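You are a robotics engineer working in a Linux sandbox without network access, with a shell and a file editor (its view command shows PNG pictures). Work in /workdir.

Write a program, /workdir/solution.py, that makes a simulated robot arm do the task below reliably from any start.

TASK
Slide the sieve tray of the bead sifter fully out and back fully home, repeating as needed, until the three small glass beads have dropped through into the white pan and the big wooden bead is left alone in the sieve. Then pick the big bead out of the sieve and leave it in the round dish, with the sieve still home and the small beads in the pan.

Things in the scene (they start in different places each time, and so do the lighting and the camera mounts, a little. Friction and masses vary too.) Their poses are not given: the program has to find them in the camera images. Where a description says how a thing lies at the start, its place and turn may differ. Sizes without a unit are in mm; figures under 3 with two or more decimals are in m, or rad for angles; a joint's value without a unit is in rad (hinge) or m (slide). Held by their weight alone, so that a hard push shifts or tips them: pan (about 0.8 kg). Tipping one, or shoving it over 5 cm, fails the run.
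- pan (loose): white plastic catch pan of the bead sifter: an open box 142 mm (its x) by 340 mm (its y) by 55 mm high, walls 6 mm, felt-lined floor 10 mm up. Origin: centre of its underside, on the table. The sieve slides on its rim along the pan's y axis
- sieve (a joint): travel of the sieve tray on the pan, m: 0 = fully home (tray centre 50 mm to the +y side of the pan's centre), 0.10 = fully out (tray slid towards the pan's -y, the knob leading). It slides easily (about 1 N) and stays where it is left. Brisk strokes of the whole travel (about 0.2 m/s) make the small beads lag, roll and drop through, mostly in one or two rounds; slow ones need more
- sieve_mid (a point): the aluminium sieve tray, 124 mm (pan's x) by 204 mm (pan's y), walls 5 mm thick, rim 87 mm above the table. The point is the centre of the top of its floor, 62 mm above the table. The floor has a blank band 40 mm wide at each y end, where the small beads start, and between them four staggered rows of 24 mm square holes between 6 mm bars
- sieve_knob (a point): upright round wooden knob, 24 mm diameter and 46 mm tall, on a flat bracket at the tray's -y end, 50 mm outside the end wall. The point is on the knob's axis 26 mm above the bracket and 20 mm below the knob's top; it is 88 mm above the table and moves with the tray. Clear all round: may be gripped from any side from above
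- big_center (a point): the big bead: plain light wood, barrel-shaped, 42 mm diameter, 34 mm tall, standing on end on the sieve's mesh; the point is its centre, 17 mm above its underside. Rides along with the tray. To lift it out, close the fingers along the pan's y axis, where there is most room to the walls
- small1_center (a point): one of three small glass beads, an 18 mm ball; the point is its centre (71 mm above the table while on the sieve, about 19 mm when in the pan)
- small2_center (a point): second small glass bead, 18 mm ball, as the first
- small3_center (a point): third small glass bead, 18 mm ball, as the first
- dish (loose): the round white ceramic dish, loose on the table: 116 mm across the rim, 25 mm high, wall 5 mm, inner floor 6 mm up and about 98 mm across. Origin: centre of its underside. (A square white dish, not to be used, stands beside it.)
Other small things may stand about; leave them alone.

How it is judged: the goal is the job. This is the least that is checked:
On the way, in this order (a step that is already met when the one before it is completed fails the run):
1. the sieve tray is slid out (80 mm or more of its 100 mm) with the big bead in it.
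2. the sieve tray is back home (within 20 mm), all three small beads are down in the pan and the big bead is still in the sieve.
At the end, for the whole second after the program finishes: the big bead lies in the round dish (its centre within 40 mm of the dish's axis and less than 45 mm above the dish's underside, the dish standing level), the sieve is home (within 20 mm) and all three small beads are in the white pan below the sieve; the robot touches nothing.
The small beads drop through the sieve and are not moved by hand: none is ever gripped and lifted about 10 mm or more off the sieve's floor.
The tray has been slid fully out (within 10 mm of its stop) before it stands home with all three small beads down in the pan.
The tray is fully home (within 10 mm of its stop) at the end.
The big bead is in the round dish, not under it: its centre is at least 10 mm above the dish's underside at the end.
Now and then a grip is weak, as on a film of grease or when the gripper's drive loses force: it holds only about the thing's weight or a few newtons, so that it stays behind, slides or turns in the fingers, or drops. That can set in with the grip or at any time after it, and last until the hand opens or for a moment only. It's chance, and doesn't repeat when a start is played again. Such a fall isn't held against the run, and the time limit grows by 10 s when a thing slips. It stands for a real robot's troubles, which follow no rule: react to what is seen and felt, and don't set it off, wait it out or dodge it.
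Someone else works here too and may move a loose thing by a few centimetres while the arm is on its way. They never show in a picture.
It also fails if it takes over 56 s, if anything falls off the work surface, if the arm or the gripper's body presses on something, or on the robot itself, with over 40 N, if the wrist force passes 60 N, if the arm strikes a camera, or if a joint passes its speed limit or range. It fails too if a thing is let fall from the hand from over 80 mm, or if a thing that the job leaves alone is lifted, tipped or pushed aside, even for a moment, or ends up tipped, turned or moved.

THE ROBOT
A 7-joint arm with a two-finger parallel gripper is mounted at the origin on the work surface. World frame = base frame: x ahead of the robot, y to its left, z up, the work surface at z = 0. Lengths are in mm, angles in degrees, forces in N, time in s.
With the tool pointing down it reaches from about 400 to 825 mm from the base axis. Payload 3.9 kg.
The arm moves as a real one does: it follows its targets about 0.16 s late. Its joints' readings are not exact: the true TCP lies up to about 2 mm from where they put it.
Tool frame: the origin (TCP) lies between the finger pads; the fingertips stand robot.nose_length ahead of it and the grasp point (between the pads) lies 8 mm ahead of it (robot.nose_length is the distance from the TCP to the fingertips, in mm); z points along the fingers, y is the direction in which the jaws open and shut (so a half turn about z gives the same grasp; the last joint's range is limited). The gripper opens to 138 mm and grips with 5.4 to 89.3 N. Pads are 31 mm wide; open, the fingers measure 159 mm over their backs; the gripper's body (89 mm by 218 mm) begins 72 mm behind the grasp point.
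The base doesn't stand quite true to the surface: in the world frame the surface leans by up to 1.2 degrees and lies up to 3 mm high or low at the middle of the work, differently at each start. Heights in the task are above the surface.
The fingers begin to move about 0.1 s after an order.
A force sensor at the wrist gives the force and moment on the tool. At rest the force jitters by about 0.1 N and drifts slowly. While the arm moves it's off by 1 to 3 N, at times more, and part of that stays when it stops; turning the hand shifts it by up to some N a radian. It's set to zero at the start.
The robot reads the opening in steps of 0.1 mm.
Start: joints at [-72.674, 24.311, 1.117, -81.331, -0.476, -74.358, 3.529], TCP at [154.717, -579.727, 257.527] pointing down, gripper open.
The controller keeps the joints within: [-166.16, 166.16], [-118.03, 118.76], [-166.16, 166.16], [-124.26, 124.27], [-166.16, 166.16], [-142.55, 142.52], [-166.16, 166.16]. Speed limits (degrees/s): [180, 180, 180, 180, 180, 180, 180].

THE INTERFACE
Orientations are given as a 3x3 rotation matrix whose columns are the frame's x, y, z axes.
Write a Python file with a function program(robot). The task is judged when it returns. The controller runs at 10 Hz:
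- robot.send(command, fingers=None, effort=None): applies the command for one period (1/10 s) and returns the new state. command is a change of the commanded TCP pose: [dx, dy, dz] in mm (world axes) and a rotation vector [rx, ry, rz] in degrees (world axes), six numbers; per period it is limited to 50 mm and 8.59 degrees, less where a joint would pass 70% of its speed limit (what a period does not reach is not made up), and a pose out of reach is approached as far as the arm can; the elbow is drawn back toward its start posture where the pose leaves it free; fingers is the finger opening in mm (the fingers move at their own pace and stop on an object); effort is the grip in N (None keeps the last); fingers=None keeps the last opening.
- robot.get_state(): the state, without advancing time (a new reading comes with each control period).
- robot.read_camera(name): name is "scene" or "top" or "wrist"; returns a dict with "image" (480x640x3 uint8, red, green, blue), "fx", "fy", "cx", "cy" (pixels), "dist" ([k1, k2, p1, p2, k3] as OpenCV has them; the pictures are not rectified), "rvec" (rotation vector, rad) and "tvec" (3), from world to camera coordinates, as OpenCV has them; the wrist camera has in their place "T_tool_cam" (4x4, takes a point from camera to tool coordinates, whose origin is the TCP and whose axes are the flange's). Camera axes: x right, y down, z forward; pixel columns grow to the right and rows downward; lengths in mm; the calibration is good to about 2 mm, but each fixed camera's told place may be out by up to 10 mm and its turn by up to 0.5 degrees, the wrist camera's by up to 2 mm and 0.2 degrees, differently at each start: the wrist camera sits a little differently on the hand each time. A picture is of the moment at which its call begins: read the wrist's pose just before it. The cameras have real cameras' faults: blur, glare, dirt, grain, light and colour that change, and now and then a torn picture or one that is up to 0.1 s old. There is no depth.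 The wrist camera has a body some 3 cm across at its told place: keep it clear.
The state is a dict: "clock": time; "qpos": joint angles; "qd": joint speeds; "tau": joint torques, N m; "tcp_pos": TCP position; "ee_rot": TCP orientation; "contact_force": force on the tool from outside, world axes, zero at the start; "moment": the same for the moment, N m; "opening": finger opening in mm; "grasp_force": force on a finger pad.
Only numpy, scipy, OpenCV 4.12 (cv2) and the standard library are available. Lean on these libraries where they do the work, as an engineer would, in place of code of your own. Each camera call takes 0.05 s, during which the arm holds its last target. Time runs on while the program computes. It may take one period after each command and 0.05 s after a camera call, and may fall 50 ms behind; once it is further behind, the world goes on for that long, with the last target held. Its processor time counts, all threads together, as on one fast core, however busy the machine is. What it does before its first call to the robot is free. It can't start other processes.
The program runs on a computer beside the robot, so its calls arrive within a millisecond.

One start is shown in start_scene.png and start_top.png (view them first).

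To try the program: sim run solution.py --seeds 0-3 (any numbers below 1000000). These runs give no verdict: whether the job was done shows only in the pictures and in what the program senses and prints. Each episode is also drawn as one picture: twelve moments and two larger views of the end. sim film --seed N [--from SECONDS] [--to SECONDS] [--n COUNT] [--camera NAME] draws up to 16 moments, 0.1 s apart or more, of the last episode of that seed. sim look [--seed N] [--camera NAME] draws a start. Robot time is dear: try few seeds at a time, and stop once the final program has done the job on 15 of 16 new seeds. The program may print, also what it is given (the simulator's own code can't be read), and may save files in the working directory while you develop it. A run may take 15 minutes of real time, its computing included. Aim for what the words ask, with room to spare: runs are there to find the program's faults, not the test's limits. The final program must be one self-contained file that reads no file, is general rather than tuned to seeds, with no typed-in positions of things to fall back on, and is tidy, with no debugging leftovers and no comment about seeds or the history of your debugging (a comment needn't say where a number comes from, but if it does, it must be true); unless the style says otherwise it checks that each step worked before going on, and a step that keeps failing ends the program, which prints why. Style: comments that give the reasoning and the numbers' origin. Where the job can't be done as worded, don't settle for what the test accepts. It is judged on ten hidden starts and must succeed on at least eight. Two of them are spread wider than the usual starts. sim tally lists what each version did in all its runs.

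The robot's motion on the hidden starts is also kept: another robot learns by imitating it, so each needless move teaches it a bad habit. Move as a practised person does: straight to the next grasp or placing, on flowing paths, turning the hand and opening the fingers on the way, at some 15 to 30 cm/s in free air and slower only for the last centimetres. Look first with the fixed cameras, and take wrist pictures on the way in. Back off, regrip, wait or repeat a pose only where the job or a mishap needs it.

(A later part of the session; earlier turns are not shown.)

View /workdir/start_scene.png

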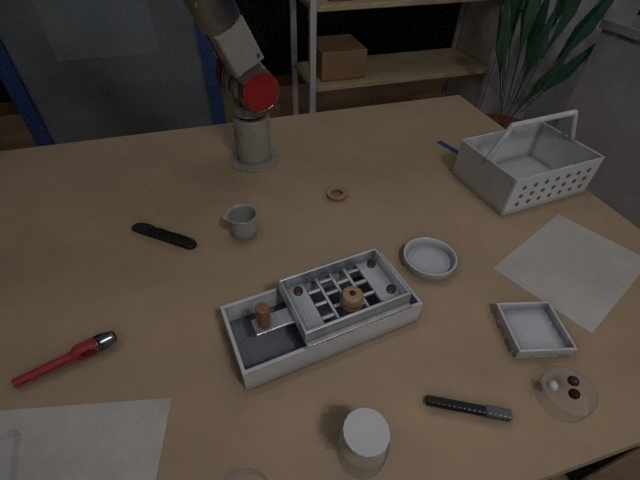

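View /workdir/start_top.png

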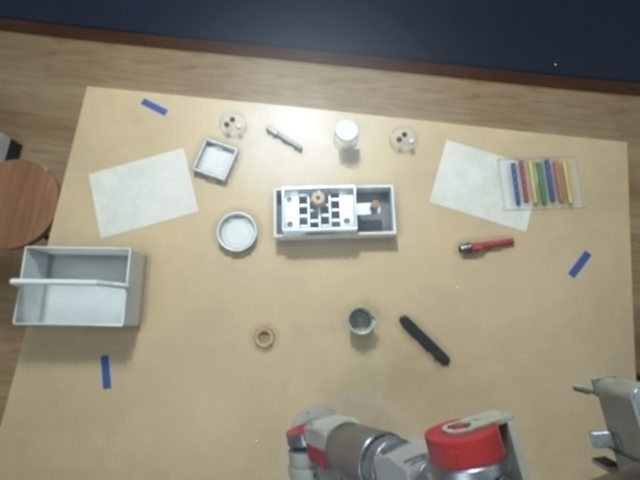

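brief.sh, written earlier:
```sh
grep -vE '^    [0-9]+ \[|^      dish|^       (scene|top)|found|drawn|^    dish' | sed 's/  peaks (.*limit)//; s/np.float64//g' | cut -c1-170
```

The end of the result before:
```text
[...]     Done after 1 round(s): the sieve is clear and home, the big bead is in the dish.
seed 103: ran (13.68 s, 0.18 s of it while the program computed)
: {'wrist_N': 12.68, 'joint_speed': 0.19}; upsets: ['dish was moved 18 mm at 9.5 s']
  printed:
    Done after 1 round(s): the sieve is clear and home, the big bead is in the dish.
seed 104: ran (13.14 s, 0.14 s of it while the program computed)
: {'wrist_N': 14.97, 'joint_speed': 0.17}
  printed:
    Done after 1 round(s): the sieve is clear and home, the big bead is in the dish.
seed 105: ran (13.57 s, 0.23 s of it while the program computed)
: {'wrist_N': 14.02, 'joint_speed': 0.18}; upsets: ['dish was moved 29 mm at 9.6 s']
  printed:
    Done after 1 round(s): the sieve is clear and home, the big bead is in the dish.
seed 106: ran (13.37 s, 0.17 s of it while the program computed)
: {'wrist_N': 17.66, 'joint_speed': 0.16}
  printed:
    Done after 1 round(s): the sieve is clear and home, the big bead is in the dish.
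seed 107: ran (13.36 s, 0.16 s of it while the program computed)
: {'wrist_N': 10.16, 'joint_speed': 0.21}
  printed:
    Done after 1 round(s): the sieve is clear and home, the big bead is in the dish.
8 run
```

```bash
cd /workdir; sim run solution.py --seeds 108-115 | tee f2.txt | sh brief.sh
python3 - <<'E'
import cv2,numpy as np,glob,os
for k,r in enumerate((range(100,108),range(108,116))):
    o=[]
    for s in r:
        f=sorted(glob.glob(f'pics/film_*_{s}.png'),key=os.path.getmtime)
        if not f: print('no picture',s);o.append(np.zeros((450,975,3),'u1'));continue
        im=cv2.imread(f[-1]);w=im[675:,150:450];t=cv2.resize(im[675+100:675+300,600+130:600+430],None,fx=2.25,fy=2.25,interpolation=cv2.INTER_CUBIC)
        x=np.hstack([w,t]);cv2.putText(x,str(s),(5,440),0,1,(0,255,255),2);o.append(x)
    cv2.imwrite(f'pics/end{k}.png',np.vstack([np.hstack(o[i:i+2]) for i in range(0,8,2)]))
E
```

View /workdir/pics/end0.png

View /workdir/pics/end1.png

```text
seed 108: ran (13.82 s, 0.17 s of it while the program computed)
: {'wrist_N': 16.3, 'joint_speed': 0.18}; upsets: ['dish was moved 27 mm at 9.4 s']
  printed:
    Done after 1 round(s): the sieve is clear and home, the big bead is in the dish.
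seed 109: ran (13.54 s, 0.19 s of it while the program computed)
: {'wrist_N': 12.49, 'joint_speed': 0.2}
  printed:
    Done after 1 round(s): the sieve is clear and home, the big bead is in the dish.
seed 110: ran (13.57 s, 0.17 s of it while the program computed)
: {'wrist_N': 15.61, 'joint_speed': 0.21}
  printed:
    Done after 1 round(s): the sieve is clear and home, the big bead is in the dish.
seed 111: ran (14.12 s, 0.17 s of it while the program computed)
: {'wrist_N': 10.09, 'joint_speed': 0.2}
  printed:
    Done after 1 round(s): the sieve is clear and home, the big bead is in the dish.
seed 112: ran (13.24 s, 0.19 s of it while the program computed)
: {'wrist_N': 13.1, 'joint_speed': 0.18}
  printed:
    Done after 1 round(s): the sieve is clear and home, the big bead is in the dish.
seed 113: ran (13.37 s, 0.23 s of it while the program computed)
: {'wrist_N': 11.39, 'joint_speed': 0.16}
  printed:
    Done after 1 round(s): the sieve is clear and home, the big bead is in the dish.
seed 114: ran (13.81 s, 0.21 s of it while the program computed)
: {'wrist_N': 17.91, 'joint_speed': 0.21}
  printed:
    Done after 1 round(s): the sieve is clear and home, the big bead is in the dish.
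seed 115: ran (13.81 s, 0.16 s of it while the program computed)
: {'wrist_N': 10.44, 'joint_speed': 0.17}
  printed:
    Done after 1 round(s): the sieve is clear and home, the big bead is in the dish.
8 run
```

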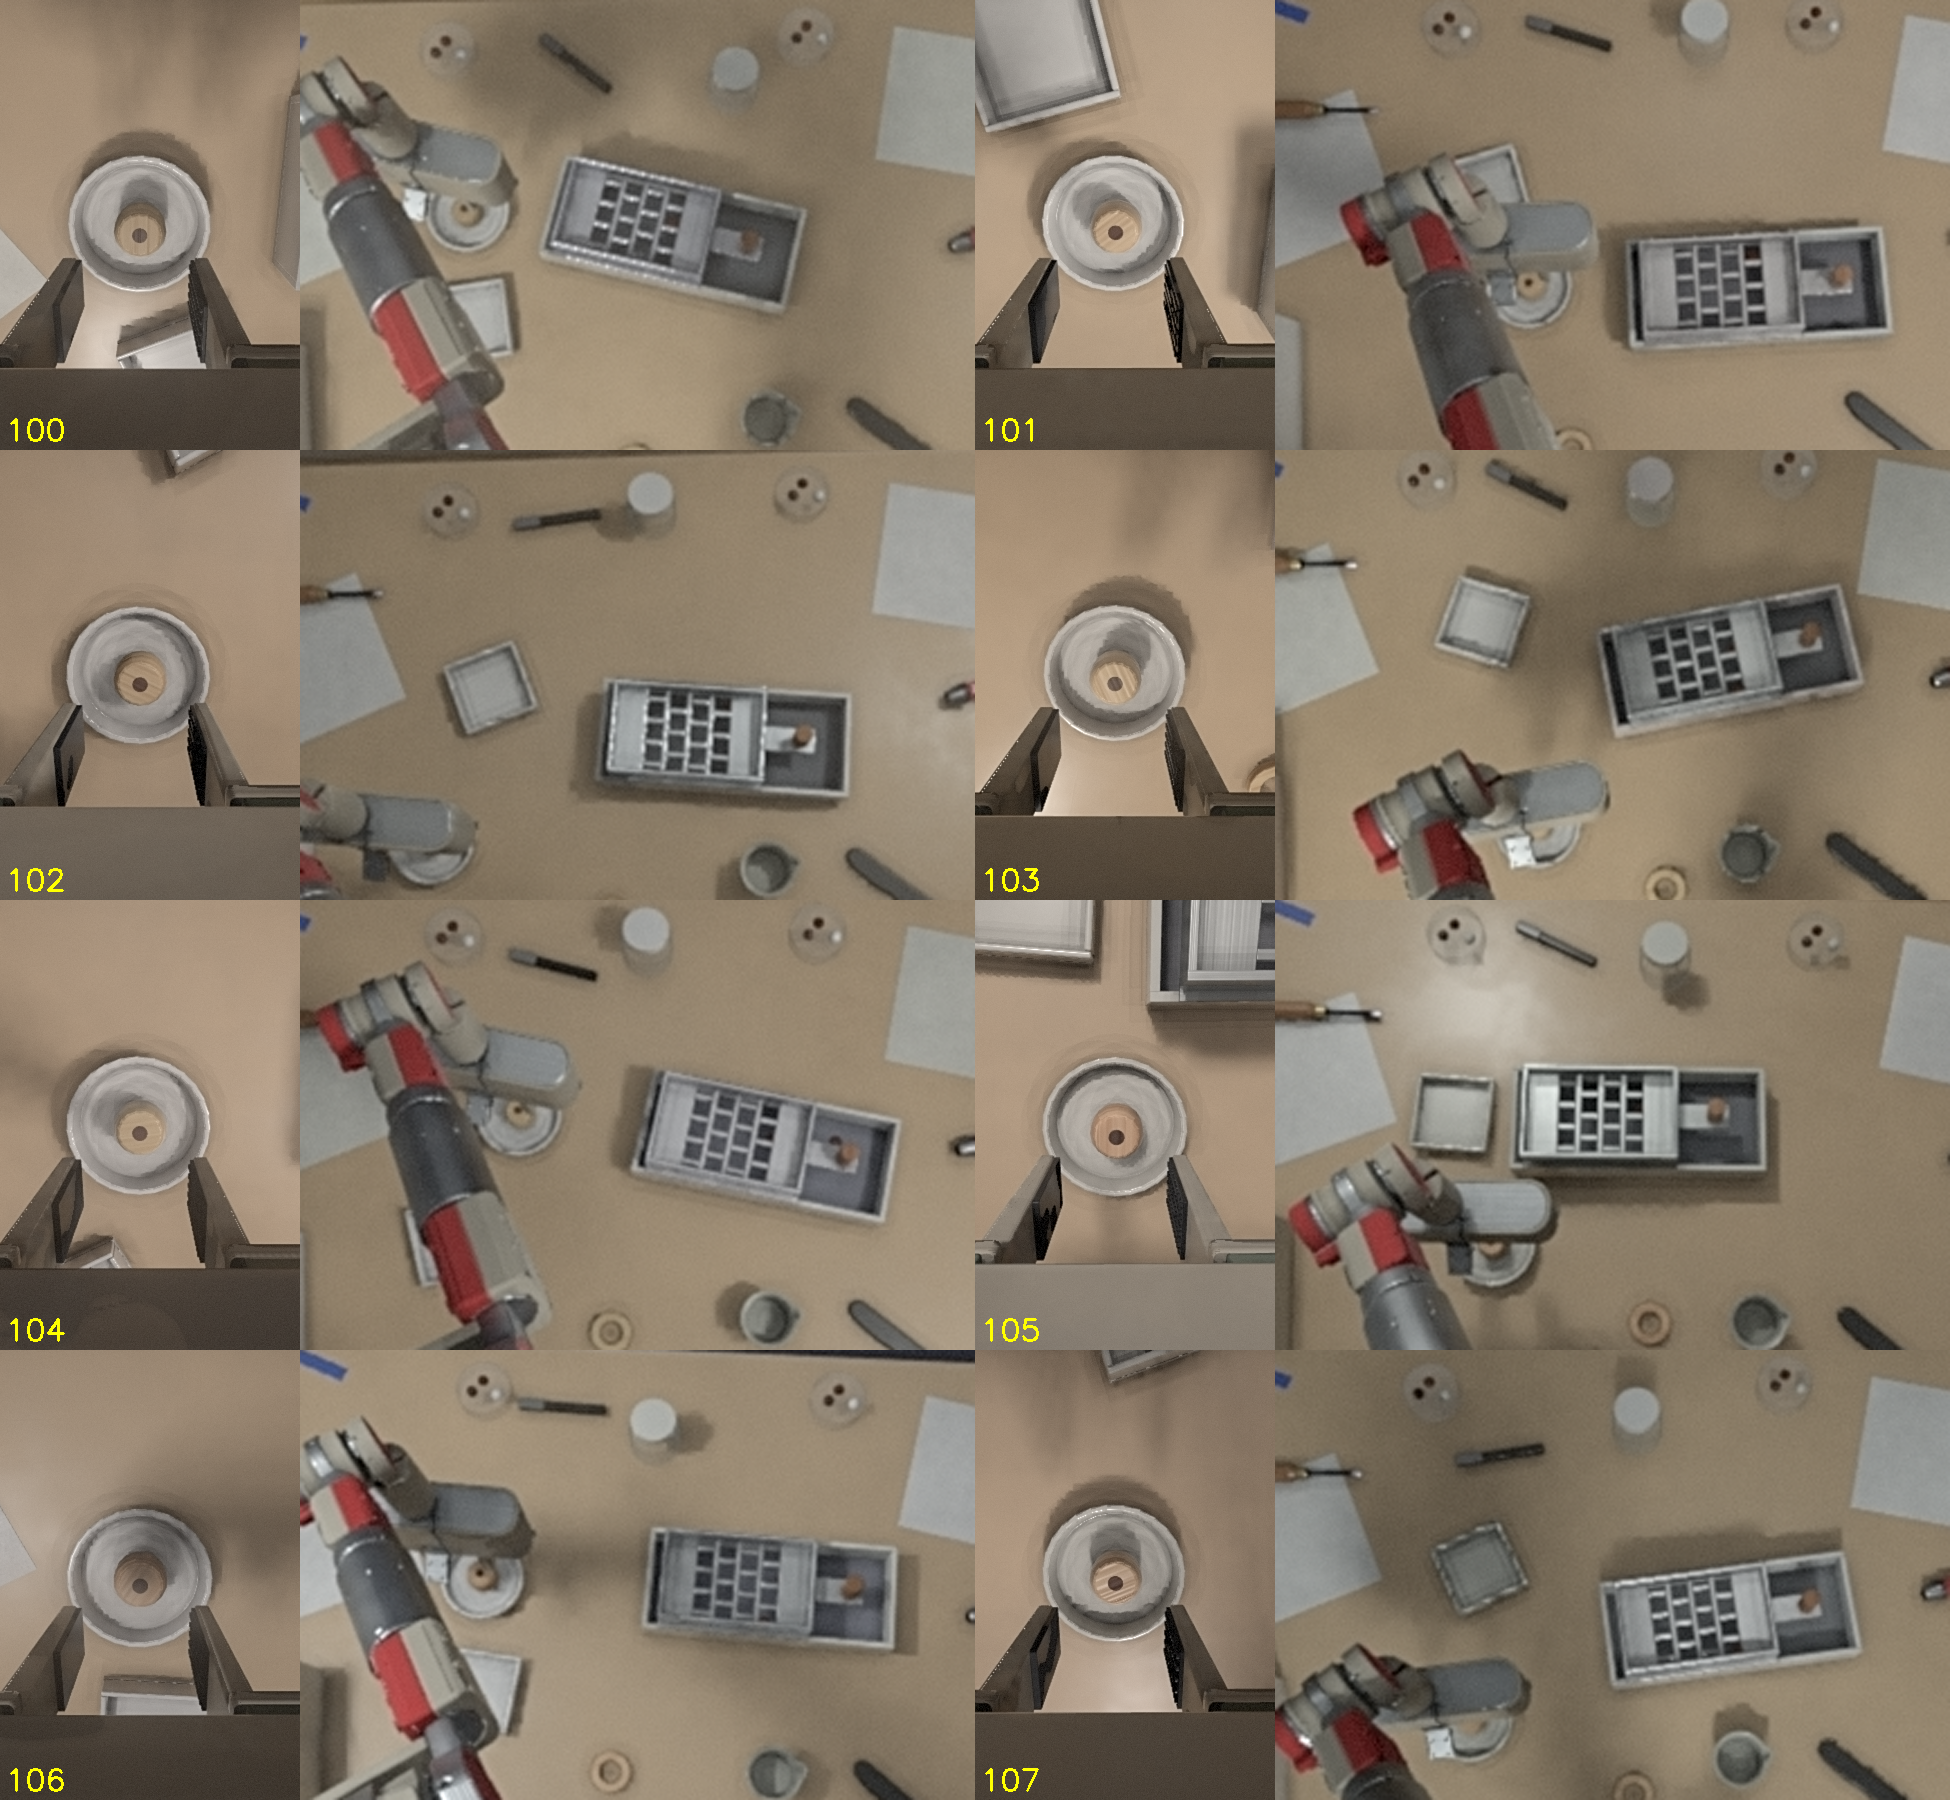

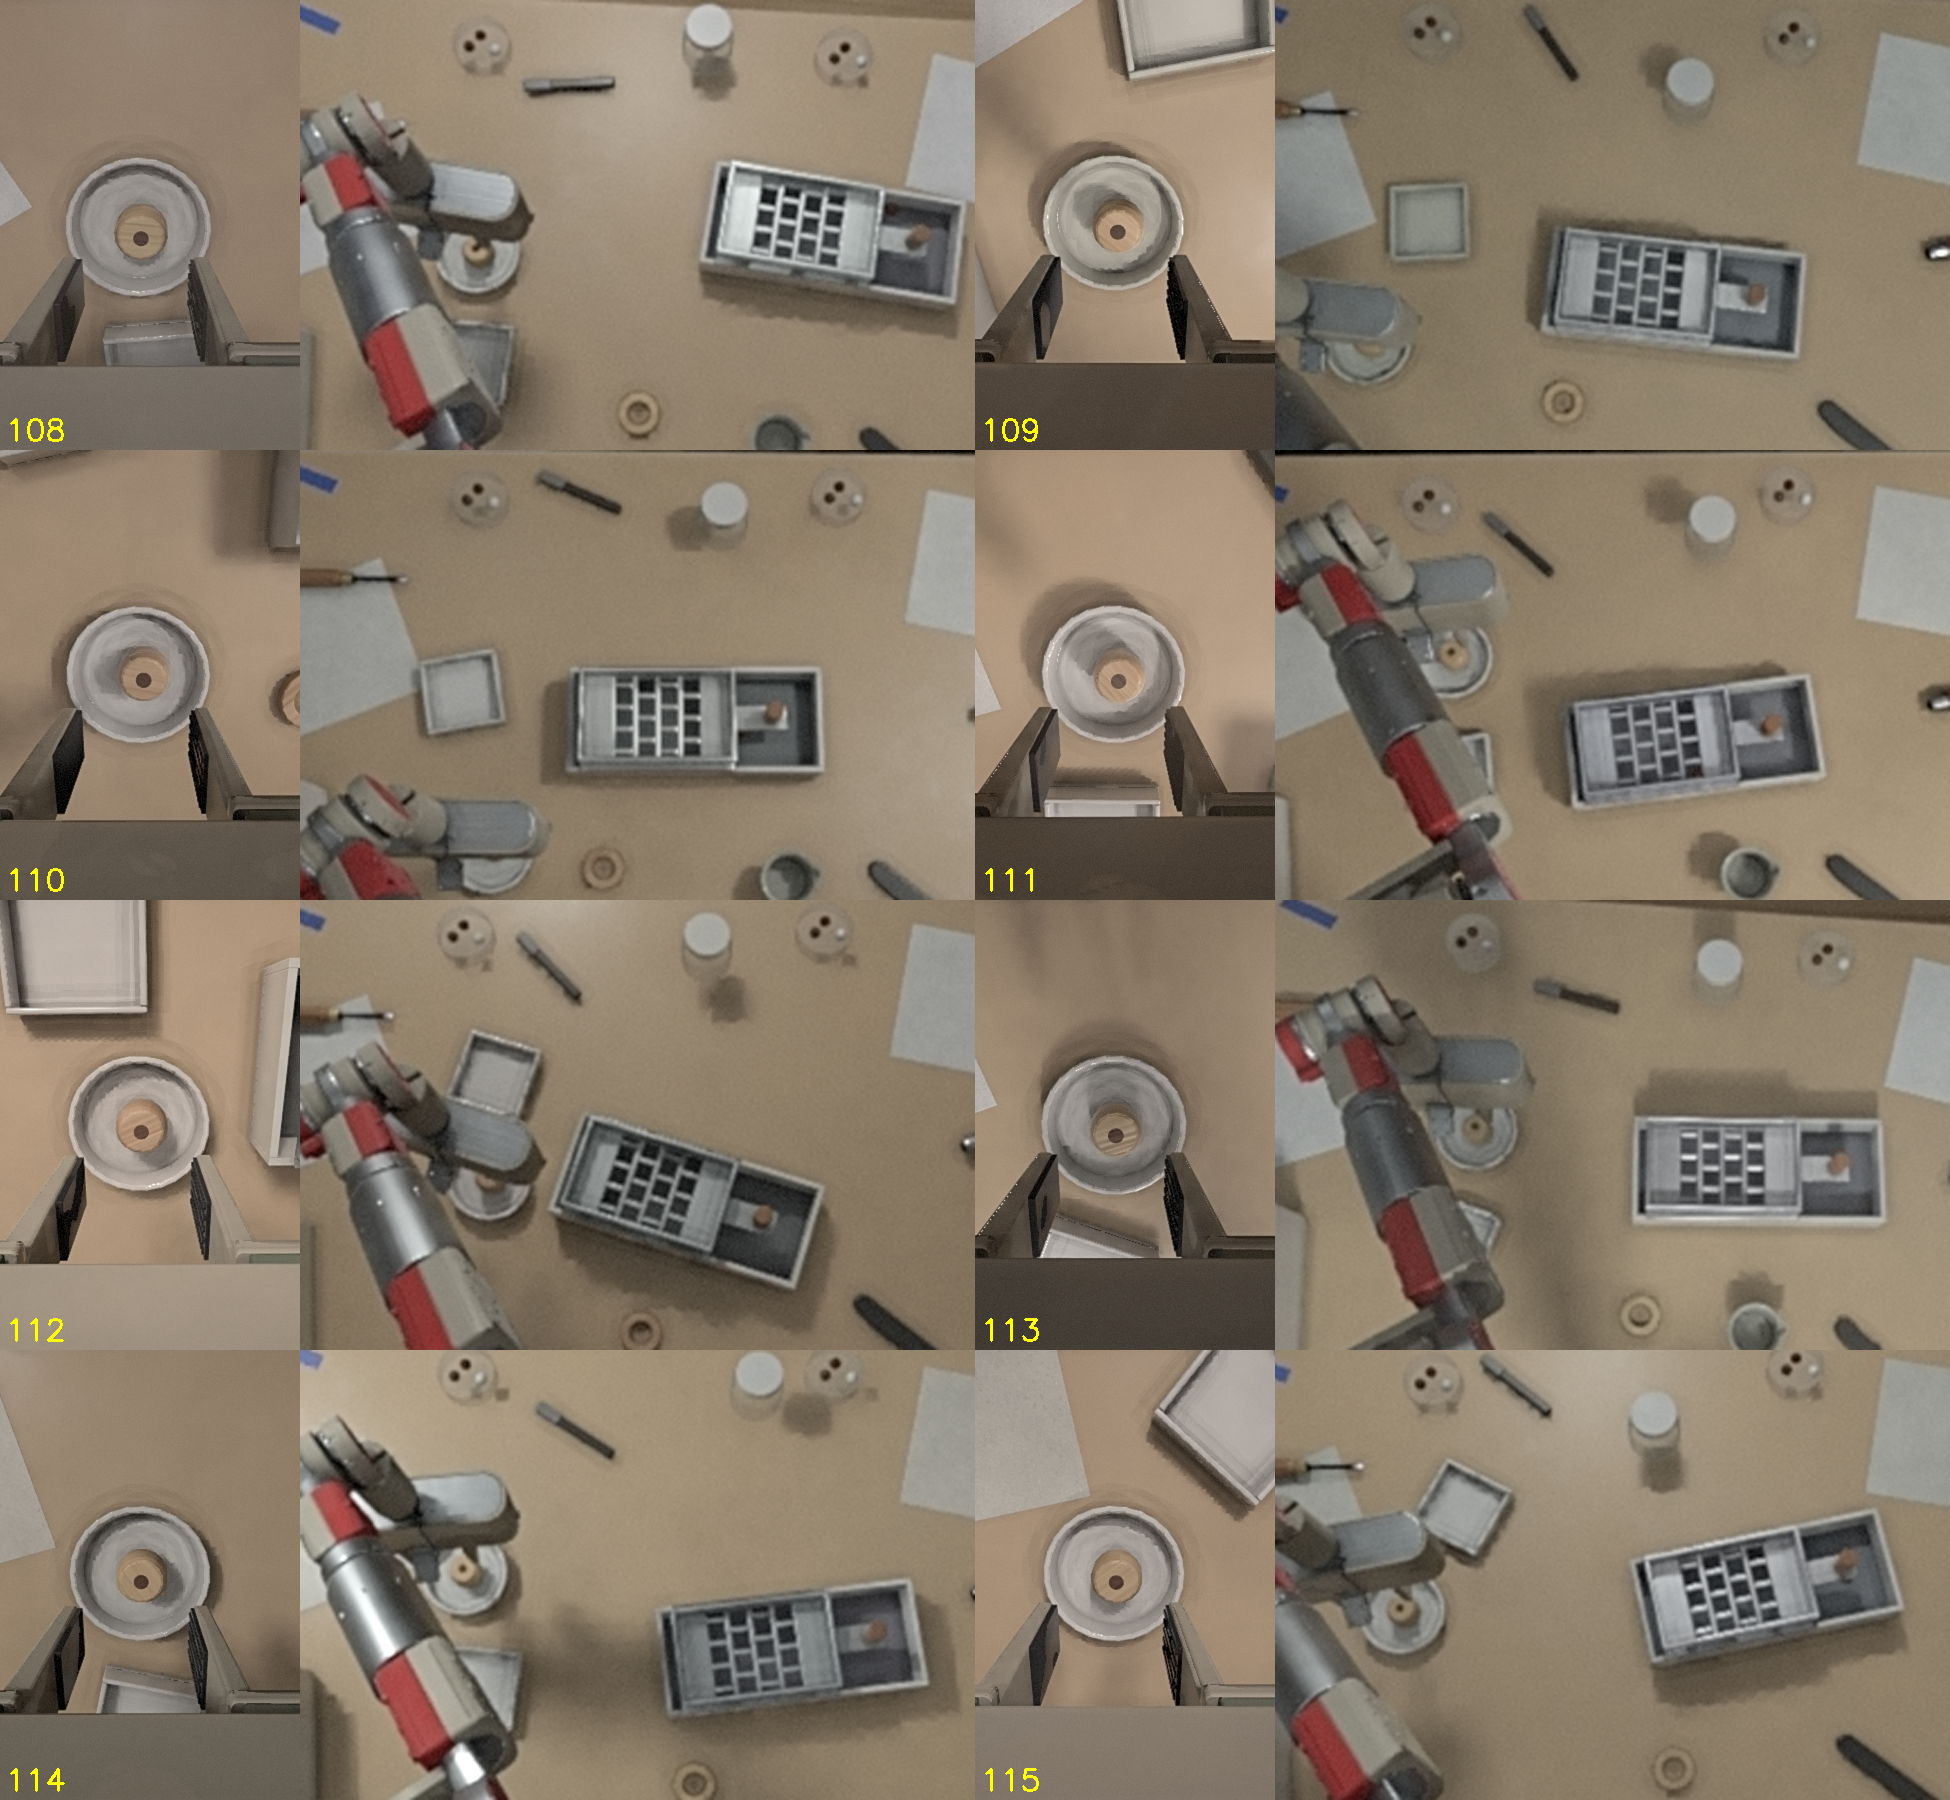

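```bash
cd /workdir; f=$(sim film --seed 104 --from 6.2 --to 7.4 --n 4 --camera wrist | awk '{print $NF}'); cp $f pics/a.png; sim tally | tail -20; grep -nE 'DBG|STRAY|seed|open\(' solution.py; wc -l solution.py
```

View /workdir/pics/a.png

```text
version 1, cap.py: 12 runs, on seeds 0-11; peak wrist force 3 N, highest fall 0 mm, largest shift of a thing to be left alone 0 mm
version 2, hover.py: 2 runs, on seeds 0-1; peak wrist force 6 N, highest fall 0 mm, largest shift of a thing to be left alone 0 mm
version 3, dev.py: 4 runs, on seeds 0-3; peak wrist force 19 N, highest fall 54 mm, largest shift of a thing to be left alone 0 mm
version 4, dev.py: 4 runs, on seeds 2-5; peak wrist force 41 N, highest fall 53 mm, largest shift of a thing to be left alone 0 mm
version 5, dev.py: 4 runs, on seeds 3-6; peak wrist force 20 N, highest fall 106 mm, largest shift of a thing to be left alone 0 mm
version 6, dev.py: 1 runs, on seeds 3; peak wrist force 17 N, highest fall 50 mm, largest shift of a thing to be left alone 0 mm
version 7, dev.py: 3 runs, on seeds 4-6; peak wrist force 60 N, highest fall 106 mm, largest shift of a thing to be left alone 0 mm
version 8, dev.py: 1 runs, on seeds 5; peak wrist force 11 N, highest fall 96 mm, largest shift of a thing to be left alone 0 mm
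version 9, dev.py: 8 runs, on seeds 7-14; peak wrist force 18 N, highest fall 54 mm, largest shift of a thing to be left alone 0 mm
version 10, dev.py: 8 runs, on seeds 7,13,19-24; peak wrist force 19 N, highest fall 57 mm, largest shift of a thing to be left alone 0 mm
version 11, dev.py: 4 runs, on seeds 15-18; peak wrist force 19 N, highest fall 54 mm, largest shift of a thing to be left alone 0 mm
version 12, solution.py as it stands: 16 runs, on seeds 100-115; peak wrist force 18 N, highest fall 57 mm, largest shift of a thing to be left alone 0 mm
1008 solution.py
```

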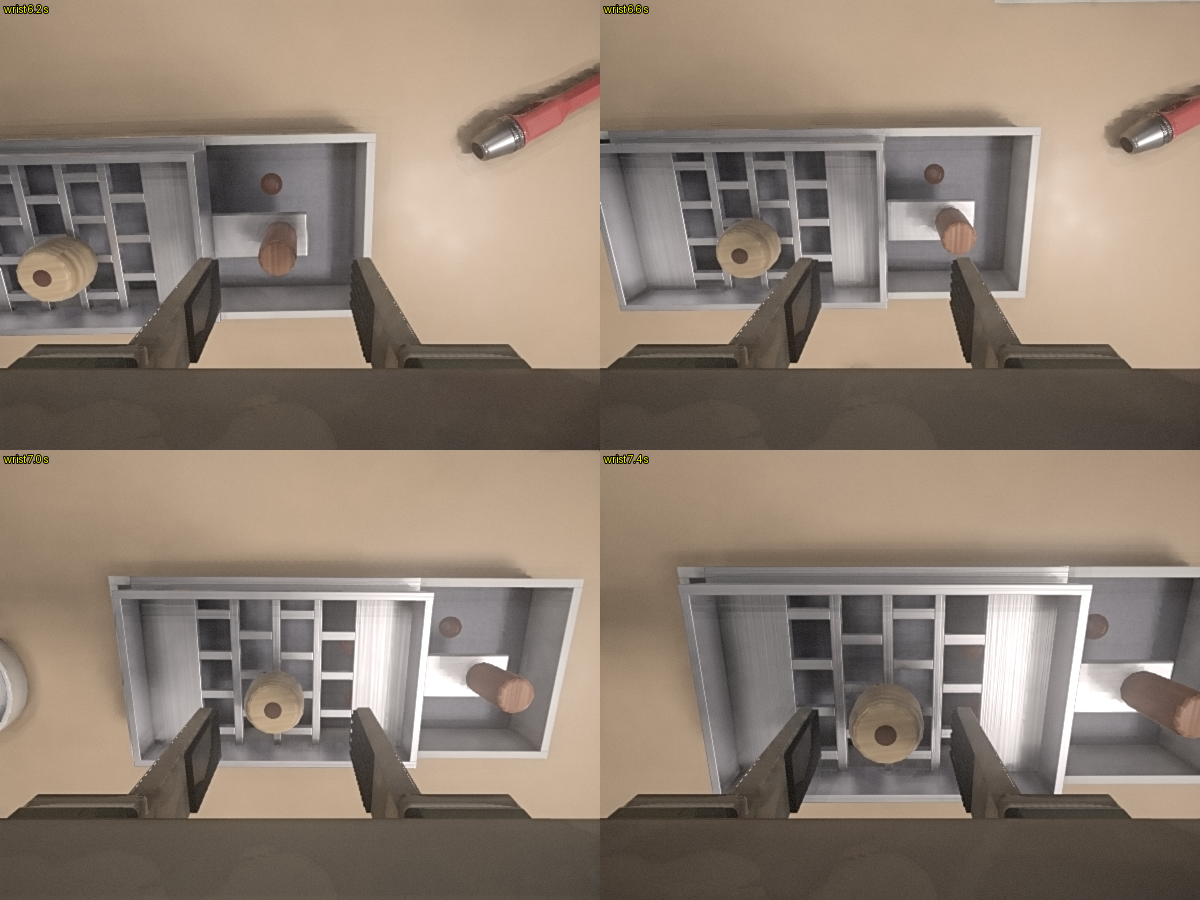

